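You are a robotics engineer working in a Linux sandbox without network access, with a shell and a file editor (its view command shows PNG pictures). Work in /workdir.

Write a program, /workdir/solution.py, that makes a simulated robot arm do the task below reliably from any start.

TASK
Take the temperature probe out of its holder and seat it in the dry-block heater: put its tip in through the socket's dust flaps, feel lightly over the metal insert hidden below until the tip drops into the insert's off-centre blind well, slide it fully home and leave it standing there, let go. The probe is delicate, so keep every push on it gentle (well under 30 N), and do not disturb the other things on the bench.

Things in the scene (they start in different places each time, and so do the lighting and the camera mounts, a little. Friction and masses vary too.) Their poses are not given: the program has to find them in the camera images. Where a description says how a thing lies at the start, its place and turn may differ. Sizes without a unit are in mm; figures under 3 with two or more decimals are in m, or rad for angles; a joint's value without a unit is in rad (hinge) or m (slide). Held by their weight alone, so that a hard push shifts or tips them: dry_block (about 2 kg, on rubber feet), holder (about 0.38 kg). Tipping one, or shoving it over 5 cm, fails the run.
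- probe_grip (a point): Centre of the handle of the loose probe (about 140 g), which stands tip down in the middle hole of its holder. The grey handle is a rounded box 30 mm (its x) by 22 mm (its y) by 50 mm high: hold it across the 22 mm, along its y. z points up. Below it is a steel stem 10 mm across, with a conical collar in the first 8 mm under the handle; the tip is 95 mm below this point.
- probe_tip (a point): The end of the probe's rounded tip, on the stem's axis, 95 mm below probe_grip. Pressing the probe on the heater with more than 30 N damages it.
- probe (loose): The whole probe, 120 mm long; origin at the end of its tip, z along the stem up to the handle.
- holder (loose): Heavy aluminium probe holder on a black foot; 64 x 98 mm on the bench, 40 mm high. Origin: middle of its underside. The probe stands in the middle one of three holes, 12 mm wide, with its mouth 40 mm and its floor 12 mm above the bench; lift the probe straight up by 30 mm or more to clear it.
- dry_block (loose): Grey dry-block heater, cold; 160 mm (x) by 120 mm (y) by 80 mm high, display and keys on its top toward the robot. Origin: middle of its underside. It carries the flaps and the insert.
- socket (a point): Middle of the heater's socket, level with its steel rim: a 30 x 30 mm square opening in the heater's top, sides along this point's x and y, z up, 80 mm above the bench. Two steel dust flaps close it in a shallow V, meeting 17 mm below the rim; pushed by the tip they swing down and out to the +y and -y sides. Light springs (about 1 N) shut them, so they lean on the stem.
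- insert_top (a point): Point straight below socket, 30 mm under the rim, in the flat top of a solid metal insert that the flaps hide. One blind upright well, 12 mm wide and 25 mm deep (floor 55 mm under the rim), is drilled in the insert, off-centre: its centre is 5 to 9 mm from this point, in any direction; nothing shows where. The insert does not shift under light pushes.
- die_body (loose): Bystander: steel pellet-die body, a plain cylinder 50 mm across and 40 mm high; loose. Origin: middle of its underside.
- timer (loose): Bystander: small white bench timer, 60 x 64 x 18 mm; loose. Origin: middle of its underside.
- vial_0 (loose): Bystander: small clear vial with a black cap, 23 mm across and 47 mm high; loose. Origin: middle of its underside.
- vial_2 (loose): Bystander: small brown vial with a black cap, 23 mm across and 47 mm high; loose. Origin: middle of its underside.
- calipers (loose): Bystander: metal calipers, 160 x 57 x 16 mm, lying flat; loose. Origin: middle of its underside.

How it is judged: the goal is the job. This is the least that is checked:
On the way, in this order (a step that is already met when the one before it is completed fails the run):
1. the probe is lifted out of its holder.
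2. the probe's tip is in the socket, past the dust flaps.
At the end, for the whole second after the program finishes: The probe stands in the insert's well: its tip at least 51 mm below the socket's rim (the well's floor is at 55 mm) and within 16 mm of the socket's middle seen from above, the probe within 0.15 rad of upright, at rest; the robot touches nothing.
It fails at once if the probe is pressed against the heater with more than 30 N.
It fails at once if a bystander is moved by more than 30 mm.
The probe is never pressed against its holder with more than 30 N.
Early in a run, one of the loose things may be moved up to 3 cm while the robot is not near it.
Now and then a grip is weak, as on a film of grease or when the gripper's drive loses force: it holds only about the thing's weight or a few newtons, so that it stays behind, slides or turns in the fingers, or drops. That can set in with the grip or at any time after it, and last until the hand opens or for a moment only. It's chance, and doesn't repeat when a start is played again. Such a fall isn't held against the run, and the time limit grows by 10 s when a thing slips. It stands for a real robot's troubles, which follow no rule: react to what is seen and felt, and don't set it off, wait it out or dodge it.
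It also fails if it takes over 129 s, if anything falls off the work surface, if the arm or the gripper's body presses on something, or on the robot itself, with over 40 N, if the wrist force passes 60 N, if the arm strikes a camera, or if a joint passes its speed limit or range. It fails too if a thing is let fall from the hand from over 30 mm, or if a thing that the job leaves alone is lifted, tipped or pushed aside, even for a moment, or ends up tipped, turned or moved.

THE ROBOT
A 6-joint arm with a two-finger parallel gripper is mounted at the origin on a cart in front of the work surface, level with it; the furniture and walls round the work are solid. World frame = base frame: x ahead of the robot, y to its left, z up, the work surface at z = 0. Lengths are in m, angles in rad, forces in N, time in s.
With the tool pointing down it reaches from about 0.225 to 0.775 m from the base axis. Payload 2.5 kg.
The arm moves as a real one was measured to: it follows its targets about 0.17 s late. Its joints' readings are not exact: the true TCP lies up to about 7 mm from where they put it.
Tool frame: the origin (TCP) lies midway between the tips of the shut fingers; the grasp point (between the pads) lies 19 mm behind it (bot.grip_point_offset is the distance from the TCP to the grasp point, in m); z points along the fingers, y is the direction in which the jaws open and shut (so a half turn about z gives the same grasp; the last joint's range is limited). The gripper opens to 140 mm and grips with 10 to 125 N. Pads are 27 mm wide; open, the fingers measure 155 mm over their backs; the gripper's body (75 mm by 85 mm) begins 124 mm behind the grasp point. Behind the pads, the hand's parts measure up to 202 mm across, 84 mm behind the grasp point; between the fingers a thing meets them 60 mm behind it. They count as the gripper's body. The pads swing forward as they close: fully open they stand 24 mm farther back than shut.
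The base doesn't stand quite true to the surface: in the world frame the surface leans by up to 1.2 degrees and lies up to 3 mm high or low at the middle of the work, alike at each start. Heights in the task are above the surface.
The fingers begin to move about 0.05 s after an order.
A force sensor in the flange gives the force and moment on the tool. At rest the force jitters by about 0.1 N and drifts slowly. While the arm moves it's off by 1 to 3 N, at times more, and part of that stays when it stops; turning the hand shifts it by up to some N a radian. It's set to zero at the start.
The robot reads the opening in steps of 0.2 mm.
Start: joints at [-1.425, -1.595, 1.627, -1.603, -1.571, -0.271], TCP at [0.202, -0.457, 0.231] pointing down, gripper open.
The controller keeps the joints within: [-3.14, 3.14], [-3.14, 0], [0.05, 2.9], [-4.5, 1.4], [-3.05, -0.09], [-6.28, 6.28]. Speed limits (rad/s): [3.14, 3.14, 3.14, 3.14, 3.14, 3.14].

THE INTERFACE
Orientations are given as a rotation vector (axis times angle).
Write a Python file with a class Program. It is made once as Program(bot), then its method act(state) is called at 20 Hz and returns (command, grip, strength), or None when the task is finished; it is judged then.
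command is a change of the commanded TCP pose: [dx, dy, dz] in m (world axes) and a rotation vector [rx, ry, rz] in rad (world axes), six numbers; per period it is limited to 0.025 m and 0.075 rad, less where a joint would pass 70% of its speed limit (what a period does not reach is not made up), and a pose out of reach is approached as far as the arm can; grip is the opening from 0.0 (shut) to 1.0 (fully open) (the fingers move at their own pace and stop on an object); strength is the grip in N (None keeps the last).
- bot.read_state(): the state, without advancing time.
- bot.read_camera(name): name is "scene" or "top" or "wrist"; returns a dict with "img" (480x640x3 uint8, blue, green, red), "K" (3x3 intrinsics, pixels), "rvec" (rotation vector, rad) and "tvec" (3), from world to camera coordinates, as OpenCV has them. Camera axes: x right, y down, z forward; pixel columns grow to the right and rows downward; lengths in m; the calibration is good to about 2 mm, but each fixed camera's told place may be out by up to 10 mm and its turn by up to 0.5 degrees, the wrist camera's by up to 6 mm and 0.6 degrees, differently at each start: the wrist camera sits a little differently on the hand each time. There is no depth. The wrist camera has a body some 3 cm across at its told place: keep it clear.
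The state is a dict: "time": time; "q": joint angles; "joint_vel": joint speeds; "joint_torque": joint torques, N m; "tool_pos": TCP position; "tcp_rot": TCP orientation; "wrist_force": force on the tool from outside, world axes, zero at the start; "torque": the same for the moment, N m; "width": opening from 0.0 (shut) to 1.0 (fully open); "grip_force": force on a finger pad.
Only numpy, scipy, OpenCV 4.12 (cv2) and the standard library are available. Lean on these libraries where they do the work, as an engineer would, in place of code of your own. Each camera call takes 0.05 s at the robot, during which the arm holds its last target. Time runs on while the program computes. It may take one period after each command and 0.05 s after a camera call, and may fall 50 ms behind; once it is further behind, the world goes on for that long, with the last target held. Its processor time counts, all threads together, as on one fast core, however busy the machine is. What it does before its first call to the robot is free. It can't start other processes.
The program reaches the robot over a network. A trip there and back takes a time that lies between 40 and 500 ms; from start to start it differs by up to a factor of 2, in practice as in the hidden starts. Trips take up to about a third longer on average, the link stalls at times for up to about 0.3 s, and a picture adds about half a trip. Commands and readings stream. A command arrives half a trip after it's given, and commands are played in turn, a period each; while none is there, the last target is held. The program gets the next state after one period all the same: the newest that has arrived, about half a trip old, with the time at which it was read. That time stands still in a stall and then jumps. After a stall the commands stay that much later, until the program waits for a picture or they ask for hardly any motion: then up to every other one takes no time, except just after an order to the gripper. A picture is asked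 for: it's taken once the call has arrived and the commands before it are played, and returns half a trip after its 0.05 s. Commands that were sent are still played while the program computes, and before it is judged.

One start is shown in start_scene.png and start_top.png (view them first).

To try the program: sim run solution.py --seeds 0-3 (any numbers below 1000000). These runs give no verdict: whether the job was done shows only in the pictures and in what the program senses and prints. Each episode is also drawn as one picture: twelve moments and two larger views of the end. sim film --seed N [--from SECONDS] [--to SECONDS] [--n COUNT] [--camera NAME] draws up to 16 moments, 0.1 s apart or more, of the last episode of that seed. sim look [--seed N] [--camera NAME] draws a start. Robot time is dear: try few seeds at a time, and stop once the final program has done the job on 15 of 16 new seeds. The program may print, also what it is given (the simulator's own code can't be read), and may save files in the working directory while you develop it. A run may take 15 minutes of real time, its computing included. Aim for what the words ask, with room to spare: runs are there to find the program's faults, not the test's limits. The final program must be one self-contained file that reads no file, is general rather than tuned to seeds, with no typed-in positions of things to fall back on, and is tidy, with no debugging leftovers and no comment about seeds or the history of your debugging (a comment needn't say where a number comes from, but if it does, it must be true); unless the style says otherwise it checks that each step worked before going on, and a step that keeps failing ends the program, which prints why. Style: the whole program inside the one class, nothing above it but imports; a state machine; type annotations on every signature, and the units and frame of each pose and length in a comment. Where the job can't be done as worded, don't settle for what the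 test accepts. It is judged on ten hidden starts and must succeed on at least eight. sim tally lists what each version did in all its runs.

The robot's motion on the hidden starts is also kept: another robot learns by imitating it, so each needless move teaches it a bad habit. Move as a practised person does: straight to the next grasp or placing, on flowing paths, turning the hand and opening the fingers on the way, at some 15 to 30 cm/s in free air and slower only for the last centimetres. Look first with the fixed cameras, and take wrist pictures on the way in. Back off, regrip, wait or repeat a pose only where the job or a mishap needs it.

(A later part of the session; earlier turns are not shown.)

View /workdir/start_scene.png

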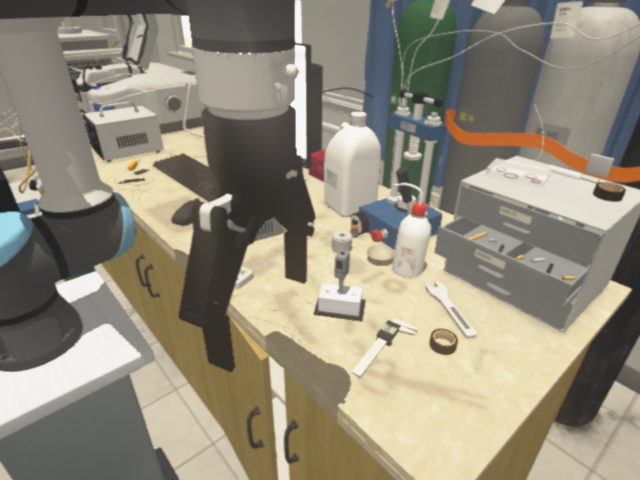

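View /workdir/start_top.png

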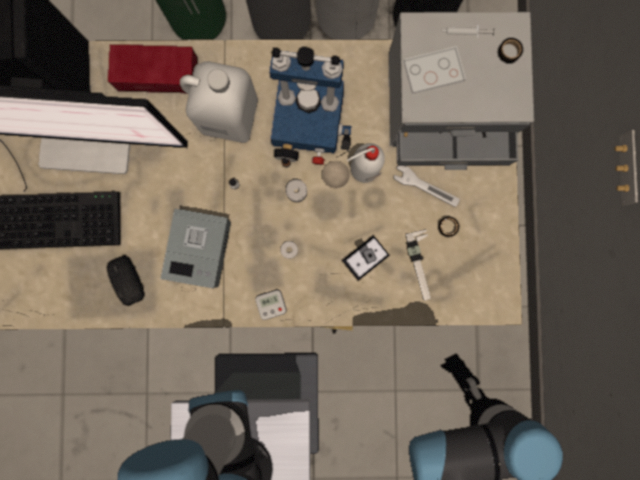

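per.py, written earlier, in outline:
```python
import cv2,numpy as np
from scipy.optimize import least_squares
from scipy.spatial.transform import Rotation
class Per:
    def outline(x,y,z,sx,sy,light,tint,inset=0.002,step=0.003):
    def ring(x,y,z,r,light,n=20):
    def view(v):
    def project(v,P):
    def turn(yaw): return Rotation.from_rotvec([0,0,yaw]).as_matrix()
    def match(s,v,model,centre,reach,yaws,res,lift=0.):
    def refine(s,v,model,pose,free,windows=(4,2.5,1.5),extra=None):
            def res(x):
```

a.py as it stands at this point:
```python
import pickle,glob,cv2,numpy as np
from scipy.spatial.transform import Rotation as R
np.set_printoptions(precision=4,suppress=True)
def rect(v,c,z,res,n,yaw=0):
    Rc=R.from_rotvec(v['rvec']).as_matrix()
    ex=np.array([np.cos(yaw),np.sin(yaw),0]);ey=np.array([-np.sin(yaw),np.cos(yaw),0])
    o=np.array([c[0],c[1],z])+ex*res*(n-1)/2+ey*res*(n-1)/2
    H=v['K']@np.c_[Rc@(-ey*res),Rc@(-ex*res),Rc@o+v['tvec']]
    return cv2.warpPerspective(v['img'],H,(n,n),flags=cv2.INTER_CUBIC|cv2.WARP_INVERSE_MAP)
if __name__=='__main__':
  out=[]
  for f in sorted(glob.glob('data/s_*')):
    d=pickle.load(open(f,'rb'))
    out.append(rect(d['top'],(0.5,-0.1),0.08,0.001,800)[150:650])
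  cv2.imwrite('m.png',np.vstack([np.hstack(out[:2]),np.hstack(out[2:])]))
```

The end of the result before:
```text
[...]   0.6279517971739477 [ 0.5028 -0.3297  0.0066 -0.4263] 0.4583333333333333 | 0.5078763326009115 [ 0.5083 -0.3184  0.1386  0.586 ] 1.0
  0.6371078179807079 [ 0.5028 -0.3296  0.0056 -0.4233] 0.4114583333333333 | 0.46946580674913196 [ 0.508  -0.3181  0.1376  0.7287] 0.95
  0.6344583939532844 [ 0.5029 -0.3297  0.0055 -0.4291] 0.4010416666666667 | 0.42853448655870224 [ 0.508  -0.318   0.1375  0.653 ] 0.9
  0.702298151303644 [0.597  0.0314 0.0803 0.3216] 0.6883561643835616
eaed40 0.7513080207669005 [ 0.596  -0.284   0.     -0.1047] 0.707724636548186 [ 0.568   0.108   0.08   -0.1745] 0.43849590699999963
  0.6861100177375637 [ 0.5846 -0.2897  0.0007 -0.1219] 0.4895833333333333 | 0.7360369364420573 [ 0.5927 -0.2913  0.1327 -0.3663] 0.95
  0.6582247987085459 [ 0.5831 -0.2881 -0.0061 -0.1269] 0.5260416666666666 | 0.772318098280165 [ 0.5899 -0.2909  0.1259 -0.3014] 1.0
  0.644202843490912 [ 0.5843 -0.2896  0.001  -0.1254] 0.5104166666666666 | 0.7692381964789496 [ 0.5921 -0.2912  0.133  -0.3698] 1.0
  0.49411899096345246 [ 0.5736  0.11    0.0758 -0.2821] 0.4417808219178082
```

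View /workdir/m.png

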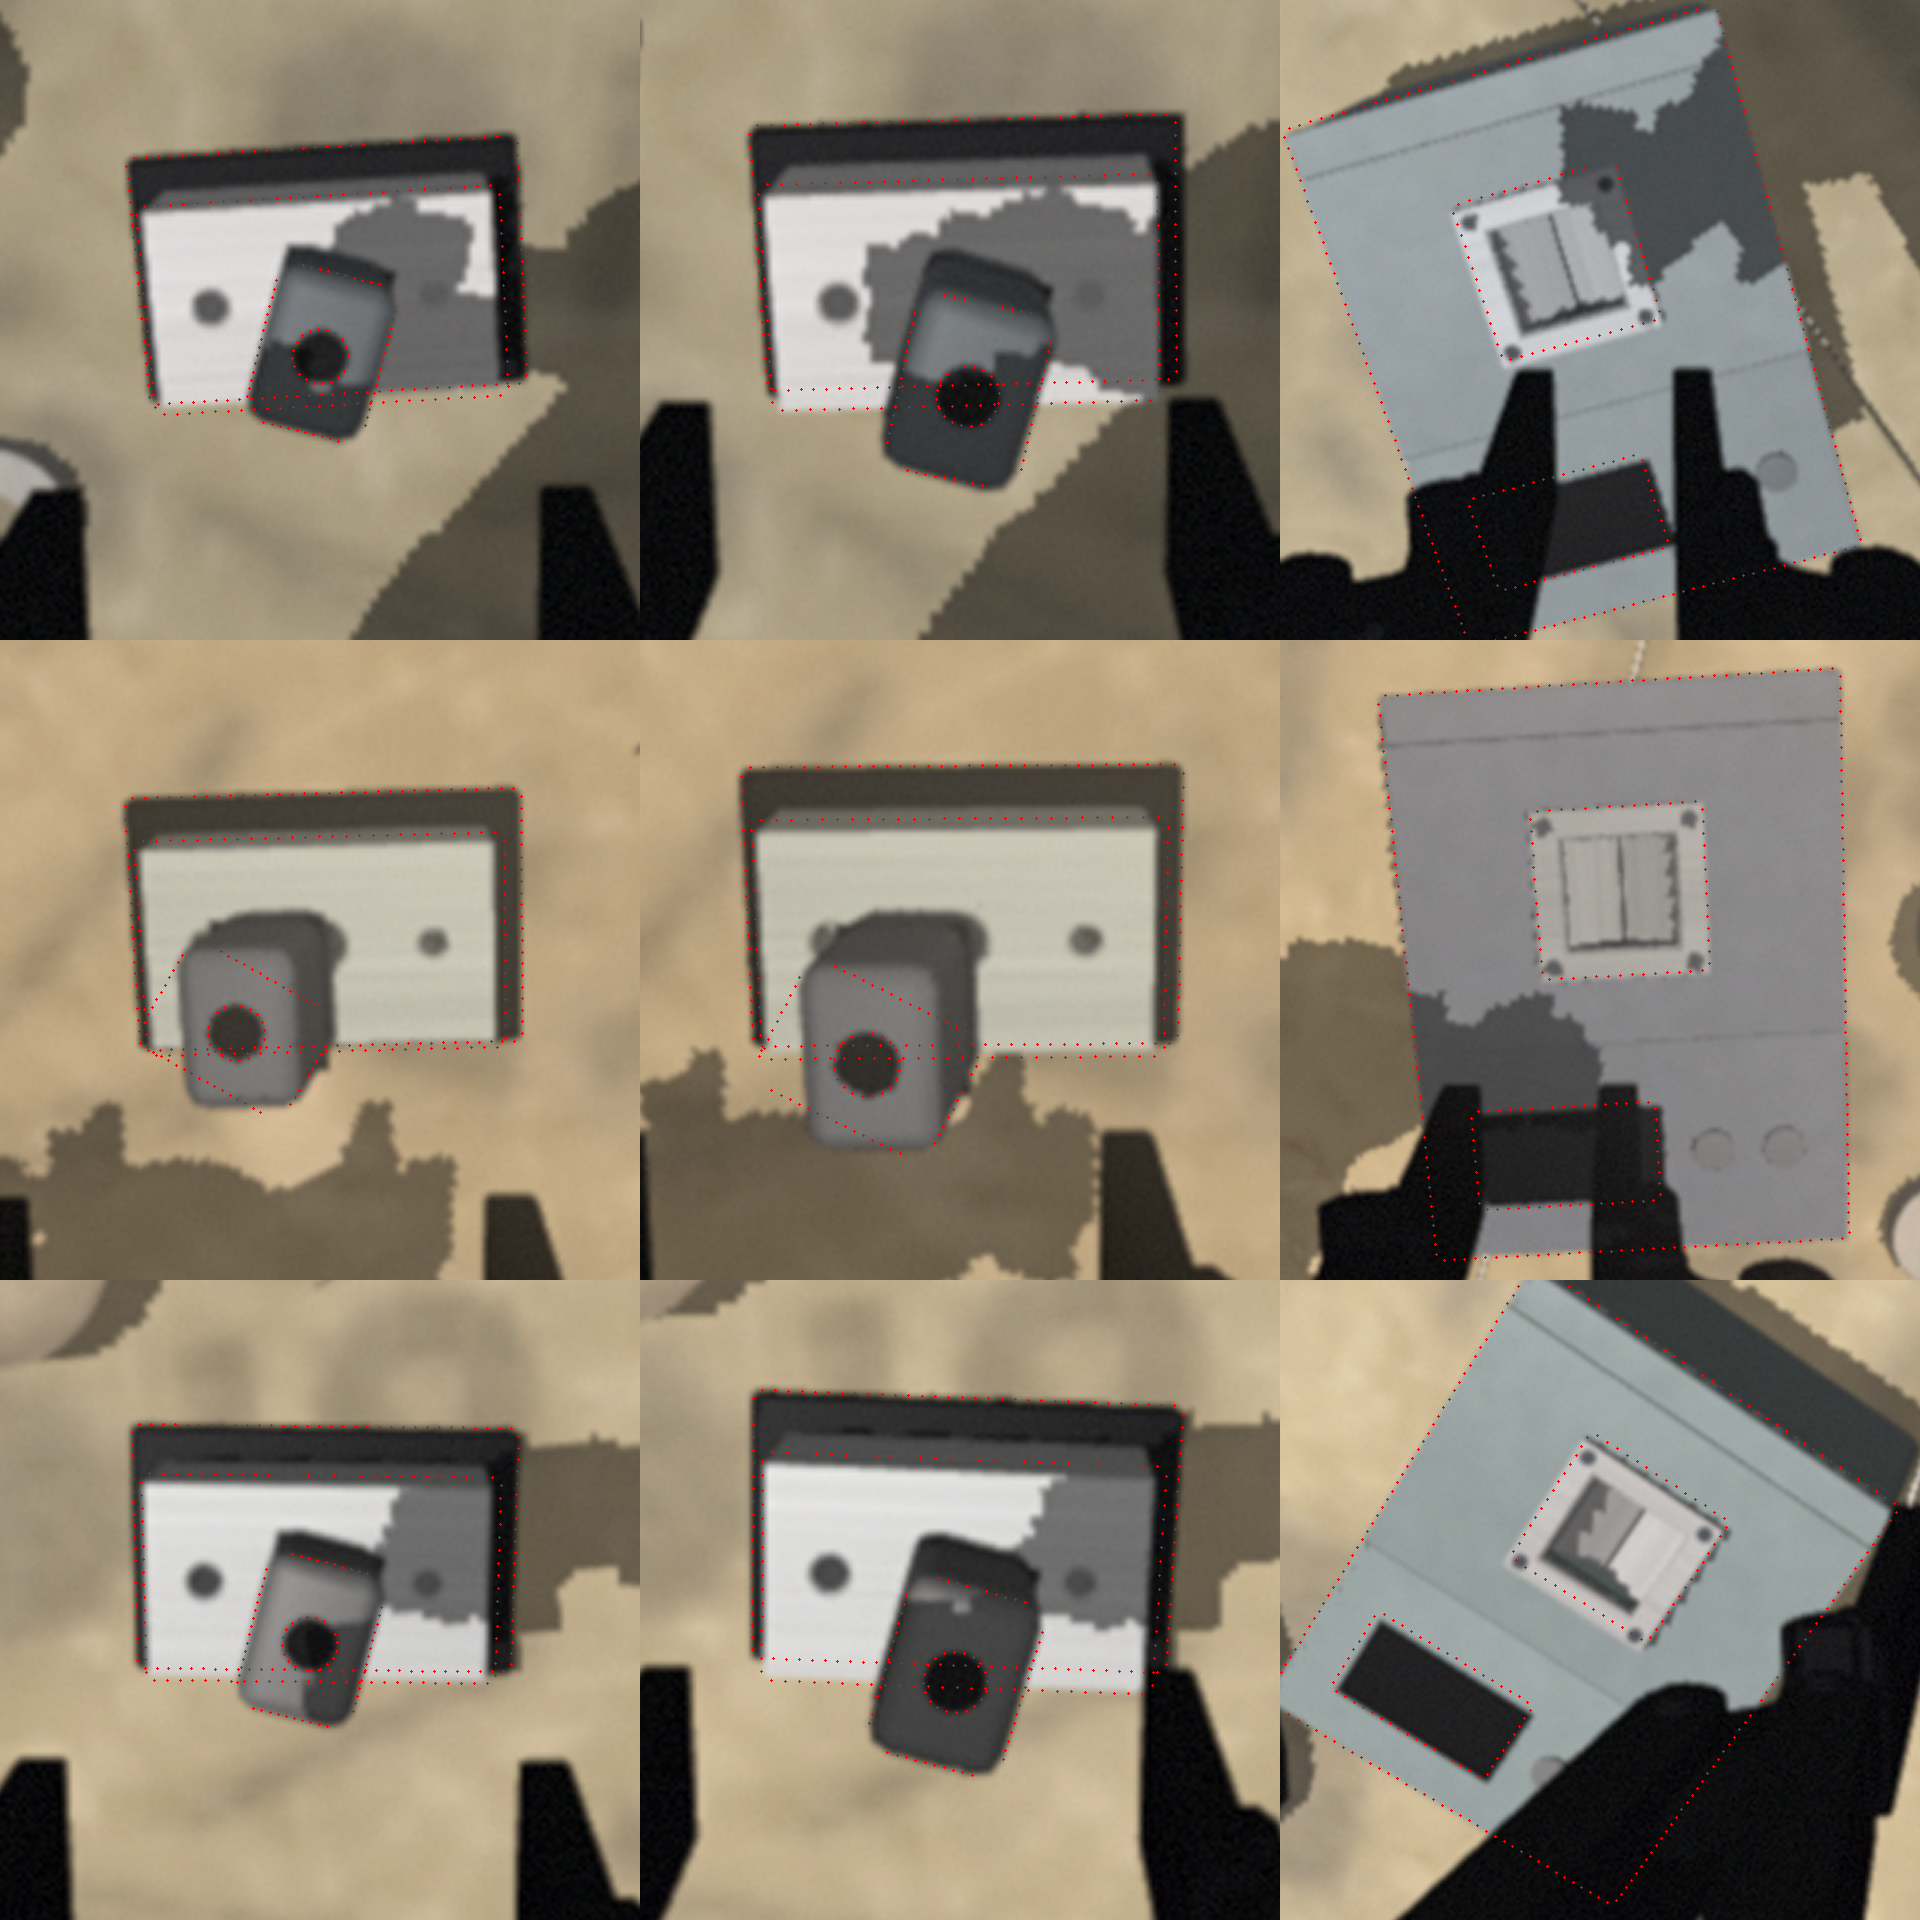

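```bash
cd /workdir; cat > t2.py <<'E'
from per import *
from a import rect
import pickle,time
np.set_printoptions(precision=4,suppress=True)
rows=[]
def sides(v,m,pose):
    # signed offsets of each side in mm
    out=[]
    for n in ((1,0),(-1,0),(0,1),(0,-1)):
        mm=m[(m[:,3]==n[0])&(m[:,4]==n[1])];best=[]
        ds=np.arange(-.005,.005,.0001)
        im=v['img'].astype(np.float32).mean(2)
        f=lambda d:cv2.remap(im,p.project(v,(mm[:,:3]+d*mm[:,3:6])@p.turn(pose[3]).T+pose[:3]).astype(np.float32)[None],None,cv2.INTER_CUBIC)
        g=[abs(np.median(f(d-.0006)-f(d+.0006))) for d in ds];out.append(ds[np.argmax(g)]*1e3)
    return np.array(out)
HOLD=np.vstack([O(0,0,.004,.064,.098,-1,-.5),O(0,0,.04,.046,.080,1,0)])
HOLD=HOLD[~((HOLD[:,2]<.01)&(HOLD[:,3]==-1))]
for i,h,b in (('e26b12',[ 0.5745,-0.1942,0,  0.2034],[0.6344,0.0828,0.0814,-0.3312]),('0cf3cd',[0.5029,-0.3297,0.0055,-0.4291],[0.597,0.0314,0.0803,0.3216]),('eaed40',[0.5843,-0.2896,0.001,-0.1254],[0.5736,0.11,0.0758,-0.2821])):
    P,l=pickle.load(open(f'data/w_{i}.pkl','rb'));V=[p.view(v) for v in P]
    for k in (1,3,4):
        h3,q=p.refine(V[k],HOLD,np.array(h),[0,1,2,3],(4,3,2,1.5));print(h3,q,sides(V[k],O(0,0,.004,.064,.098,-1,-.5),h3),sides(V[k],O(0,0,.04,.046,.080,1,0),h3))
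    b3,q=p.refine(V[5],O(-.025,0,0,.16,.12,.3,-1),np.array(b),[0,1,2,3],(4,3,2,1.5))
    print(' B',b3,q,*[sides(V[5],m,b3) for m in (O(-.025,0,0,.16,.12,0,-1),O(-.075,.02,0,.03,.052,-1,0),O(0,0,0,.046,.046,1,0))])
    ims=[rect(P[4],h3,h3[2]+.04,.0002,600,h3[3]),rect(P[5],b3,b3[2],.0001,600,b3[3])]
    for im in ims:
        for t in range(0,600,50): im[t,::4]=im[::4,t]=(0,0,255)
    rows.append(np.vstack(ims))
cv2.imwrite('m.png',np.hstack(rows))
E
python3 t2.py
```

View /workdir/m.png

```text
[ 0.576  -0.1946  0.0064  0.2078] 0.8636363636363636 [-0.1 -4.8 -2.8  0.1] [ 0.2 -5.   0.5  0.1]
[ 0.5762 -0.1949  0.0068  0.2061] 0.9090909090909091 [-0.1  3.2 -2.8  0. ] [ 0.2  0.4  0.4 -0.1]
[ 0.5763 -0.195   0.0069  0.2054] 0.8896103896103896 [-0.1  3.4 -2.7  0. ] [0.  0.2 0.5 0. ]
 B [ 0.6333  0.0833  0.0801 -0.3308] 0.7989130434782609 [-0.1  0.6  0.4  0.4] [-0.8 -0.9 -3.3  2. ] [-0.7  1.4  1.   0. ]
[ 0.503  -0.3295  0.0069 -0.4249] 0.8636363636363636 [ 0.1 -0.8 -3.  -0.1] [-0.2 -0.1  0.6 -0.2]
[ 0.503  -0.3293  0.008  -0.4272] 0.8701298701298701 [ 0.3  0.8 -3.4  0. ] [ 0.  -0.3  0.5 -0.3]
[ 0.5031 -0.3294  0.0078 -0.4308] 0.8636363636363636 [ 0.2  0.9 -3.4 -5. ] [-0.1 -0.2  0.5 -0.3]
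 B [0.5971 0.0314 0.0802 0.3212] 0.8478260869565217 [ 0.3 -0.1  0.2  0.3] [-1.4 -0.8 -1.2  1.8] [-0.5  0.9  0.2  0. ]
[ 0.5849 -0.2894  0.0047 -0.1265] 0.8116883116883117 [ 0.2  1.4 -3.1  0.1] [-0.1  0.1  1.  -0.3]
[ 0.5845 -0.2894  0.0041 -0.1274] 0.8246753246753247 [ 0.3  3.5 -3.1 -5. ] [ 0.   0.4  1.2 -0.4]
[ 0.5851 -0.289   0.007  -0.1278] 0.7792207792207793 [ 0.1  3.4 -3.9 -5. ] [-0.1 -0.1  0.3 -0.2]
 B [ 0.5705  0.112   0.0714 -0.284 ] 0.657608695652174 [0.1 1.7 0.4 0.6] [-2.1 -0.1 -2.3  2.3] [-1.8 -5.   0.4  0.8]
```

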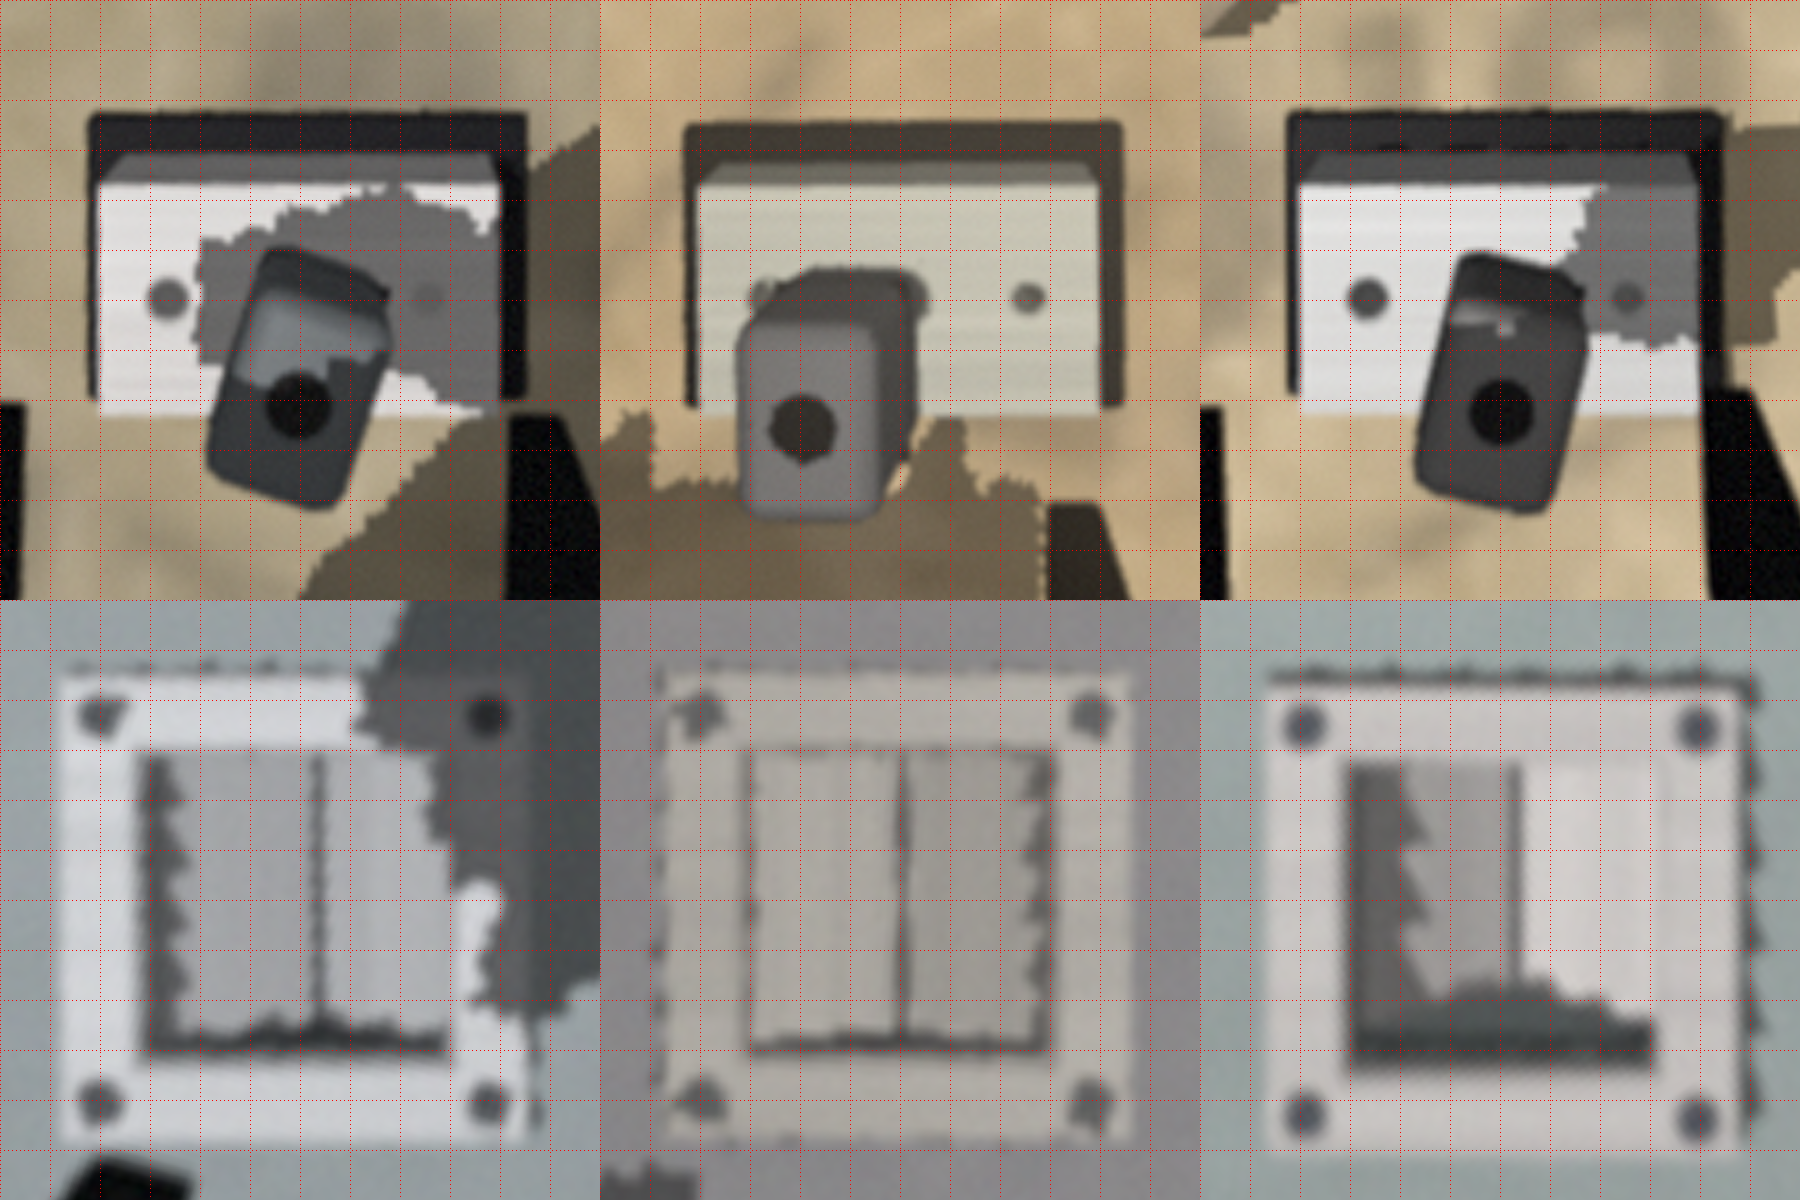

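```bash
cd /workdir; cat > solution.py <<'E'
from collections import deque
from collections.abc import Generator, Sequence
from typing import Any, NamedTuple

import cv2
import numpy as np
from scipy.interpolate import BPoly
from scipy.optimize import least_squares
from scipy.spatial.transform import Rotation


class Program:
    Command = tuple[np.ndarray, float, float]
    Motion = Generator[Command, None, None]
    State = Generator[Command, None, str]

    class View(NamedTuple):
        image: np.ndarray
        matrix: np.ndarray
        eye: np.ndarray

    PERIOD = 0.05
    SPAN = 0.140
    OPEN = 0.060
    STRENGTH = 25.0
    PROBE_LENGTH = 0.120
    GRIP_HEIGHT = 0.095
    HOLDER_FLOOR = 0.012
    PAD_CORNER = (0.008, 0.0)

    def __init__(self, bot: Any) -> None:
        self.bot = bot
        foot = self.outline(0, 0, 0.004, 0.064, 0.098, -1, -0.5)
        self.holder_model = np.vstack([foot, self.outline(0, 0, 0.040, 0.046, 0.080, 1, 0)])
        self.dot_model = self.ring(0, 0, 0.005, 20)
        self.handle_model = self.outline(0, 0, -0.002, 0.030, 0.022, 0, 0, 0.004, 0.001)
        self.rim_model = np.vstack(
            [self.outline(0, 0, 0, 0.046, 0.046, 1, 0), self.outline(0, 0, 0, 0.030, 0.030, -1, 0)]
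            + [self.ring(x, y, 0.002, 8) for x in (-0.0193, 0.0193) for y in (-0.0193, 0.0193)])
        self.case_model = np.vstack([self.outline(-0.025, 0, -0.0015, 0.160, 0.120, 0.2, -1),
                                     self.outline(-0.075, 0.018, -0.001, 0.028, 0.052, -1, 0),
                                     self.outline(0, 0, 0, 0.046, 0.046, 1, 0)])
        self.mount_error = np.zeros(3)
        self.opening = self.SPAN
        self.history = deque(maxlen=200)
        self.machine = self.run()

    def act(self, state: dict) -> Command | None:
        if not self.history:
            self.pos = np.array(state["tool_pos"])
            self.rot = Rotation.from_rotvec(state["tcp_rot"])
        self.state = state
        self.history.append(state)
        return next(self.machine, None)

    def run(self) -> Motion:
        name = "survey"
        while name != "stop":
            self.name = name
            name = yield from getattr(self, name)()

    def survey(self) -> State:
        view = self.look("top")
        yaws = np.radians(np.arange(-90, 90, 6))
        s1, self.holder = self.match(view, self.holder_model, [0.5, -0.08, 0], (0.2, 0.42), yaws, 0.0035, 0.025)
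        s2, self.socket = self.match(view, self.case_model, [0.5, -0.08, 0.08], (0.2, 0.42), yaws, 0.005)
        print("survey", s1, self.holder, s2, self.socket)
        yield from ()
        return "approach"

    def approach(self) -> State:
        self.opening = self.OPEN
        yield from self.move([self.holder[:3] + [0, 0, 0.185]], self.pointing_down(self.holder[3]), 0.3)
        view = self.look("wrist")
        view = self.correct_mount(view)
        yaws = self.holder[3] + np.radians(np.arange(-18, 19, 4))
        s, rough = self.match(view, self.holder_model, self.holder[:3], 0.05, yaws, 0.002, 0.04)
        q, self.holder = self.refine(view, self.holder_model, rough, 4, (5, 3, 1.5))
        self.tip = self.holder[:3] + [0, 0, self.HOLDER_FLOOR]
        s2, top = self.match(view, self.dot_model, self.tip + [0, 0, self.PROBE_LENGTH], 0.015, [0], 0.0006)
        q2, top = self.refine(view, self.dot_model, top, 2, (2, 1.5))
        yaws = np.radians(np.arange(-90, 90, 2))
        sc = [np.minimum(self.edges(view, self.handle_model, np.r_[top[:3], yaw], 1.0)[2], 15).mean() for yaw in yaws]
        top[3] = yaws[np.argmax(sc)]
        self.top = top
        print("holder", s, q, self.holder, "top", s2, q2, top, max(sc), "mount", self.mount_error)
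        return "grasp"

    def grasp(self) -> State:
        rot = self.pointing_down(self.top[3])
        ahead = rot.apply([1, 0, 0])
        lean = (self.top[:3] - self.tip) @ ahead / (self.PROBE_LENGTH - 0.016)
        axis = np.array([0, 0, 1]) + lean * ahead
        tip = self.tip - 0.016 * lean * ahead
        goal = tip + self.GRIP_HEIGHT * axis - [0, 0, self.bot.grip_point_offset]
        self.opening = 0.046
        yield from self.move([goal + [0, 0, 0.07], goal + [0, 0, 0.05], goal], rot, 0.2, 0.6)
        self.opening = 0.0
        for _ in range(50):
            yield self.step()
            if self.state["grip_force"] > 0.6 * self.STRENGTH:
                break
        self.tip_in_hand = rot.inv().apply(tip - goal)
        self.lean = lean
        print("grip", self.state["width"] * self.SPAN, self.state["grip_force"], lean, self.tip_in_hand)
        return "carry"

    def carry(self) -> State:
        rot = self.pointing_down(-0.6) * Rotation.from_rotvec([0, self.lean, 0])
        tip = self.socket[:3] + [0, 0, 0.03] - 0.02 * rot.apply([1, 0, 0])
        goal = tip - rot.apply(self.tip_in_hand)
        up = np.r_[self.pos[:2], goal[2]]
        yield from self.move([up - [0, 0, 0.03], up, up + [0, 0, 0.02], goal + [0, 0, 0.03], goal], rot, 0.3, 1.0, 0.2)
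        view = self.look("wrist")
        yaws = self.socket[3] + np.radians(np.arange(-18, 19, 4))
        s, rough = self.match(view, self.case_model, self.socket[:3], 0.055, yaws, 0.0025)
        q, pose = self.refine(view, self.case_model, rough, 4, (6, 4, 2.5, 1.5))
        q2, self.socket = self.refine(view, self.rim_model, pose, 2, (2, 1.5))
        print("socket", s, q, q2, pose, self.socket)
        return "enter"

    # motion
    @staticmethod
    def pointing_down(yaw: float) -> Rotation:
        return Rotation.from_euler("xz", [np.pi, yaw])

    def step(self, pos: np.ndarray | None = None, rot: Rotation | None = None) -> Command:
        pos = self.pos if pos is None else pos
        rot = self.rot if rot is None else rot
        change = np.r_[pos - self.pos, (rot * self.rot.inv()).as_rotvec()]
        self.pos, self.rot = pos, rot
        return change, self.opening / self.SPAN, self.STRENGTH

    def move(self, points: Sequence[np.ndarray], rot: Rotation, speed: float,
             turned_by: float = 1.0, turn_from: float = 0.0) -> Motion:
        curve = BPoly(np.array([self.pos, *points])[:, None], [0, 1])
        grid = np.linspace(0, 1, 100)
        length = np.r_[0, np.cumsum(np.linalg.norm(np.diff(curve(grid), axis=0), axis=1))]
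        first, turn = self.rot, (rot * self.rot.inv()).as_rotvec()
        ramp = 0.5
        duration = max(length[-1] / speed + ramp, 1.5 * np.linalg.norm(turn) / (turned_by - turn_from))
        times = np.arange(self.PERIOD / 2, duration, self.PERIOD)
        pace = np.sin(np.pi / 2 * np.minimum(np.minimum(times, duration - times) / ramp, 1)) ** 2
        for i, share in enumerate(np.cumsum(pace) / pace.sum(), 1):
            u = np.clip((i / len(times) - turn_from) / (turned_by - turn_from), 0, 1)
            yield self.step(curve(np.interp(share * length[-1], length, grid)),
                            Rotation.from_rotvec(turn * u * u * (3 - 2 * u)) * first)

    # vision
    def look(self, name: str) -> View:
        shot = self.bot.read_camera(name)
        to_camera = Rotation.from_rotvec(shot["rvec"]).as_matrix()
        eye = -to_camera.T @ shot["tvec"]
        if name == "wrist":
            eye += self.rot.apply(self.mount_error)
        return self.View(shot["img"], shot["K"] @ to_camera, eye)

    def correct_mount(self, view: View) -> View:
        return view

    @staticmethod
    def outline(x: float, y: float, z: float, size_x: float, size_y: float, light: float, tint: float,
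                inset: float = 0.002, spacing: float = 0.003) -> np.ndarray:
        rows = []
        for nx, ny in ((1, 0), (-1, 0), (0, 1), (0, -1)):
            half = (size_y if nx else size_x) / 2 - inset
            for s in np.linspace(-half, half, int(2 * half / spacing) + 1):
                rows.append([x + nx * size_x / 2 + s * ny, y + ny * size_y / 2 + s * nx, z, nx, ny, 0, light, tint])
        return np.array(rows)

    @staticmethod
    def ring(x: float, y: float, radius: float, count: int) -> np.ndarray:
        angles = np.linspace(0, 2 * np.pi, count, endpoint=False)
        return np.array([[x + radius * c, y + radius * s, 0, c, s, 0, -1, 0]
                         for c, s in zip(np.cos(angles), np.sin(angles))])

    @staticmethod
    def place(points: np.ndarray, pose: np.ndarray) -> np.ndarray:
        c, s = np.cos(pose[3]), np.sin(pose[3])
        return points @ np.array([[c, s, 0], [-s, c, 0], [0, 0, 1]]) + pose[:3]

    @staticmethod
    def project(view: View, points: np.ndarray) -> np.ndarray:
        rays = (points - view.eye) @ view.matrix.T
        return rays[..., :2] / rays[..., 2:]

    def match(self, view: View, model: np.ndarray, centre: Sequence[float], reach: float | tuple[float, float],
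              yaws: Sequence[float], cell: float, lift: float = 0.0) -> tuple[float, np.ndarray]:
        centre = np.asarray(centre, float)
        radius = int(1.1 * np.hypot(*model[:, :2].T).max() / cell) + 4
        half = np.round(np.multiply(reach, (1, 1)) / cell).astype(int) + radius
        corner = np.r_[centre[:2] - half * cell, centre[2] + lift]
        homography = view.matrix @ np.c_[[cell, 0, 0], [0, cell, 0], corner - view.eye]
        flat = cv2.warpPerspective(view.image, homography, tuple(2 * half + 1),
                                   flags=cv2.INTER_LINEAR | cv2.WARP_INVERSE_MAP, borderMode=cv2.BORDER_REPLICATE)
        log = np.log(cv2.GaussianBlur(flat.astype(np.float32), (0, 0), 0.8) + 12)
        slopes = []
        for plane, soft in ((log.mean(2), 0.05), (log[..., 2] - log[..., 0], 0.025)):
            gx, gy = cv2.Sobel(plane, -1, 1, 0, scale=1 / 8), cv2.Sobel(plane, -1, 0, 1, scale=1 / 8)
            size = np.sqrt(gx * gx + gy * gy + soft * soft)
            slopes += [gx / size, gy / size]
        field = cv2.merge(slopes)
        found = []
        for yaw in yaws:
            rays = self.place(model[:, :3], np.r_[centre, yaw]) - view.eye
            points = view.eye + rays * (corner[2] - view.eye[2]) / rays[:, 2:]
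            normals = self.place(model[:, 3:6], np.r_[0, 0, 0, yaw])[:, :2]
            cells = np.clip(np.round((points - centre)[:, :2] / cell).astype(int) + radius, 0, 2 * radius)
            template = np.zeros((2 * radius + 1, 2 * radius + 1, 4), np.float32)
            np.add.at(template, (cells[:, 1], cells[:, 0]), -np.c_[normals * model[:, 6:7], normals * model[:, 7:]])
            _, score, _, at = cv2.minMaxLoc(cv2.matchTemplate(field, template, cv2.TM_CCORR))
            found.append((score / np.abs(model[:, 6:]).sum(),
                          np.r_[corner[:2] + np.add(at, radius) * cell, centre[2], yaw]))
        return max(found, key=lambda item: item[0])

    def edges(self, view: View, model: np.ndarray, pose: np.ndarray,
              window: float) -> tuple[np.ndarray, np.ndarray, np.ndarray]:
        pixels, outside, along = (
            self.project(view, self.place(model[:, :3] + 1e-3 * shift, pose))
            for shift in (0, model[:, 3:6], np.cross([0, 0, 1], model[:, 3:6])))
        normals = (along - pixels)[:, ::-1] * [1, -1]
        normals *= np.sum(normals * (outside - pixels), axis=1, keepdims=True)
        normals /= np.linalg.norm(normals, axis=1, keepdims=True)
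        offsets = np.arange(-window - 0.75, window + 0.76, 0.125)
        lines = (pixels[:, None] + offsets[:, None] * normals[:, None]).astype(np.float32)
        profile = cv2.remap(view.image, lines, None, cv2.INTER_CUBIC, borderMode=cv2.BORDER_REPLICATE).astype(float)
        jump = profile[:, :-12] - profile[:, 12:]
        if model[:, 6:].any():
            contrast = (np.maximum(jump.mean(2) * model[:, 6:7], 0)
                        + np.maximum((jump[..., 2] - jump[..., 0]) * model[:, 7:], 0))
        else:
            contrast = np.abs(jump).mean(2)
        best = contrast.argmax(1)
        inside = (best > 0) & (best < contrast.shape[1] - 1)
        return pixels + offsets[best + 6, None] * normals, normals, contrast.max(1) * inside

    def refine(self, view: View, model: np.ndarray, pose: np.ndarray, free: int,
               windows: Sequence[float]) -> tuple[float, np.ndarray]:
        for window in windows:
            targets, normals, contrast = self.edges(view, model, pose, window)
            seen = contrast > 5
            if seen.sum() < 8:
                return 0.0, pose

            def misfit(values: np.ndarray) -> np.ndarray:
                pixels = self.project(view, self.place(model[:, :3], np.r_[values, pose[free:]]))
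                return np.sum((pixels - targets) * normals, axis=1)[seen]

            fit = least_squares(misfit, pose[:free], loss="cauchy", f_scale=0.5, x_scale="jac", max_nfev=15)
            pose = np.r_[fit.x, pose[free:]]
        return np.sum(np.abs(fit.fun) < 0.7) / len(model), pose
E
cat > wrap.py <<'E'

import pickle as _pk, hashlib as _h
np.set_printoptions(precision=4,suppress=True,linewidth=200)
_Base=Program
class _Bot:
    def __init__(s,b,p): s.b=b;s.p=p;s.grip_point_offset=b.grip_point_offset
    def read_state(s): return s.b.read_state()
    def read_camera(s,n):
        v=s.b.read_camera(n);p=s.p
        p._pics.append(dict(v,name=n,pos=p.pos.copy(),rot=p.rot.as_rotvec(),st=p.state,k=len(p._log)));return v
class Program(_Base):
    def __init__(s,bot):
        s._pics=[];s._log=[];s._last=None
        super().__init__(_Bot(bot,s))
    def _save(s):
        i=_h.md5(s._pics[0]['img'].tobytes()).hexdigest()[:6]
        _pk.dump((s._pics,s._log,{k:v for k,v in vars(s).items() if isinstance(v,(np.ndarray,float))}),open(f'/workdir/data/r_{i}.pkl','wb'));return i
    def act(s,st):
        c=super().act(st)
        s._log.append((st,s.pos.copy(),s.rot.as_rotvec(),s.name))
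        if s.name!=s._last:
            s._last=s.name;print('%.2f'%st['time'],s.name,s._save())
        elif c is None or len(s._log)%60==0: s._save()
        return c
E
cat > x1.py <<'E'
    def enter(s):
        tip=s.socket[:3]; off=s.rot.apply(s.tip_in_hand)
        yield from s.move([tip-off+[0,0,.02],tip-off+[0,0,.01],tip-off+[0,0,-.008]],s.rot,.1)
        for _ in range(12): yield s.step()
        f0=np.array(s.state['wrist_force'])
        while s.state['wrist_force'][2]-f0[2]<5 and s.pos[2]+off[2]>tip[2]-.04:
            yield s.step(s.pos-[0,0,(.008 if s.pos[2]+off[2]>tip[2]-.024 else .0015)*.05])
        for _ in range(20): yield s.step()
        s.look('wrist')
        c=s.pos.copy()
        for i in range(1,200):
            r=min(.007,i*.0003);a=max(0,i-23)*.0003/.007
            yield s.step(c+[r*np.cos(a),r*np.sin(a),0])
            if np.linalg.norm(s.state['wrist_force']-f0)>17: break
        for _ in range(10): yield s.step()
        s.look('wrist')
        return 'stop'
E
cat solution.py wrap.py x1.py > dev.py; sim run dev.py --seeds 0-1
```

```text
seed 0: ran (28.89 s, 0.31 s of it while the program computed)
  peaks (forces smoothed over 0.04 s; joint_speed as a share of its limit): {'wrist_N': 13.57, 'joint_speed': 0.33}
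  printed:
    survey 0.8037085114163833 [ 0.584  -0.192   0.      0.2094] 0.6465400454481732 [ 0.64    0.095   0.08   -0.3142]
    0.00 approach e26b12
    holder 0.6535004172863821 0.7741935483870968 [ 0.5761 -0.1948  0.0071  0.2051] top 0.8596464157104492 0.8 [ 0.586  -0.1965  0.1391 -0.1047] 14.18918918918919 mount [0. 0. 0.]
    2.92 grasp e26b12
    grip 0.021204 29.169811606407166 0.09618407255534281 [-0.0091 -0.      0.0762]
    5.44 carry e26b12
    socket 0.5235826070001235 0.678082191780822 0.6854838709677419 [ 0.6334  0.0833  0.0817 -0.3327] [ 0.6331  0.0834  0.0817 -0.3327]
    7.17 enter e26b12
seed 1: ran (28.12 s, 0.32 s of it while the program computed)
  peaks (forces smoothed over 0.04 s; joint_speed as a share of its limit): {'wrist_N': 10.28, 'joint_speed': 0.26}
  printed:
    survey 0.8520524412019482 [ 0.493  -0.318   0.     -0.4189] 0.75106330741641 [0.57   0.05   0.08   0.3142]
    0.00 approach 0cf3cd
    holder 0.6659743815785173 0.8333333333333334 [ 0.503  -0.3295  0.0074 -0.4264] top 0.9555059432983398 0.95 [ 0.5084 -0.3184  0.1394 -0.3142] 8.513513513513514 mount [0. 0. 0.]
    2.36 grasp 0cf3cd
    grip 0.021888 19.625982734014542 0.017230718425560076 [-0.0016 -0.      0.0762]
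    4.58 carry 0cf3cd
    socket 0.6747210518867139 0.9315068493150684 0.7338709677419355 [0.6014 0.034  0.0814 0.3214] [0.6013 0.0343 0.0814 0.3214]
    6.62 enter 0cf3cd
seed 0 drawn, picture: /workdir/pics/film_9_0.png
seed 1 drawn, picture: /workdir/pics/film_9_1.png
2 run
```

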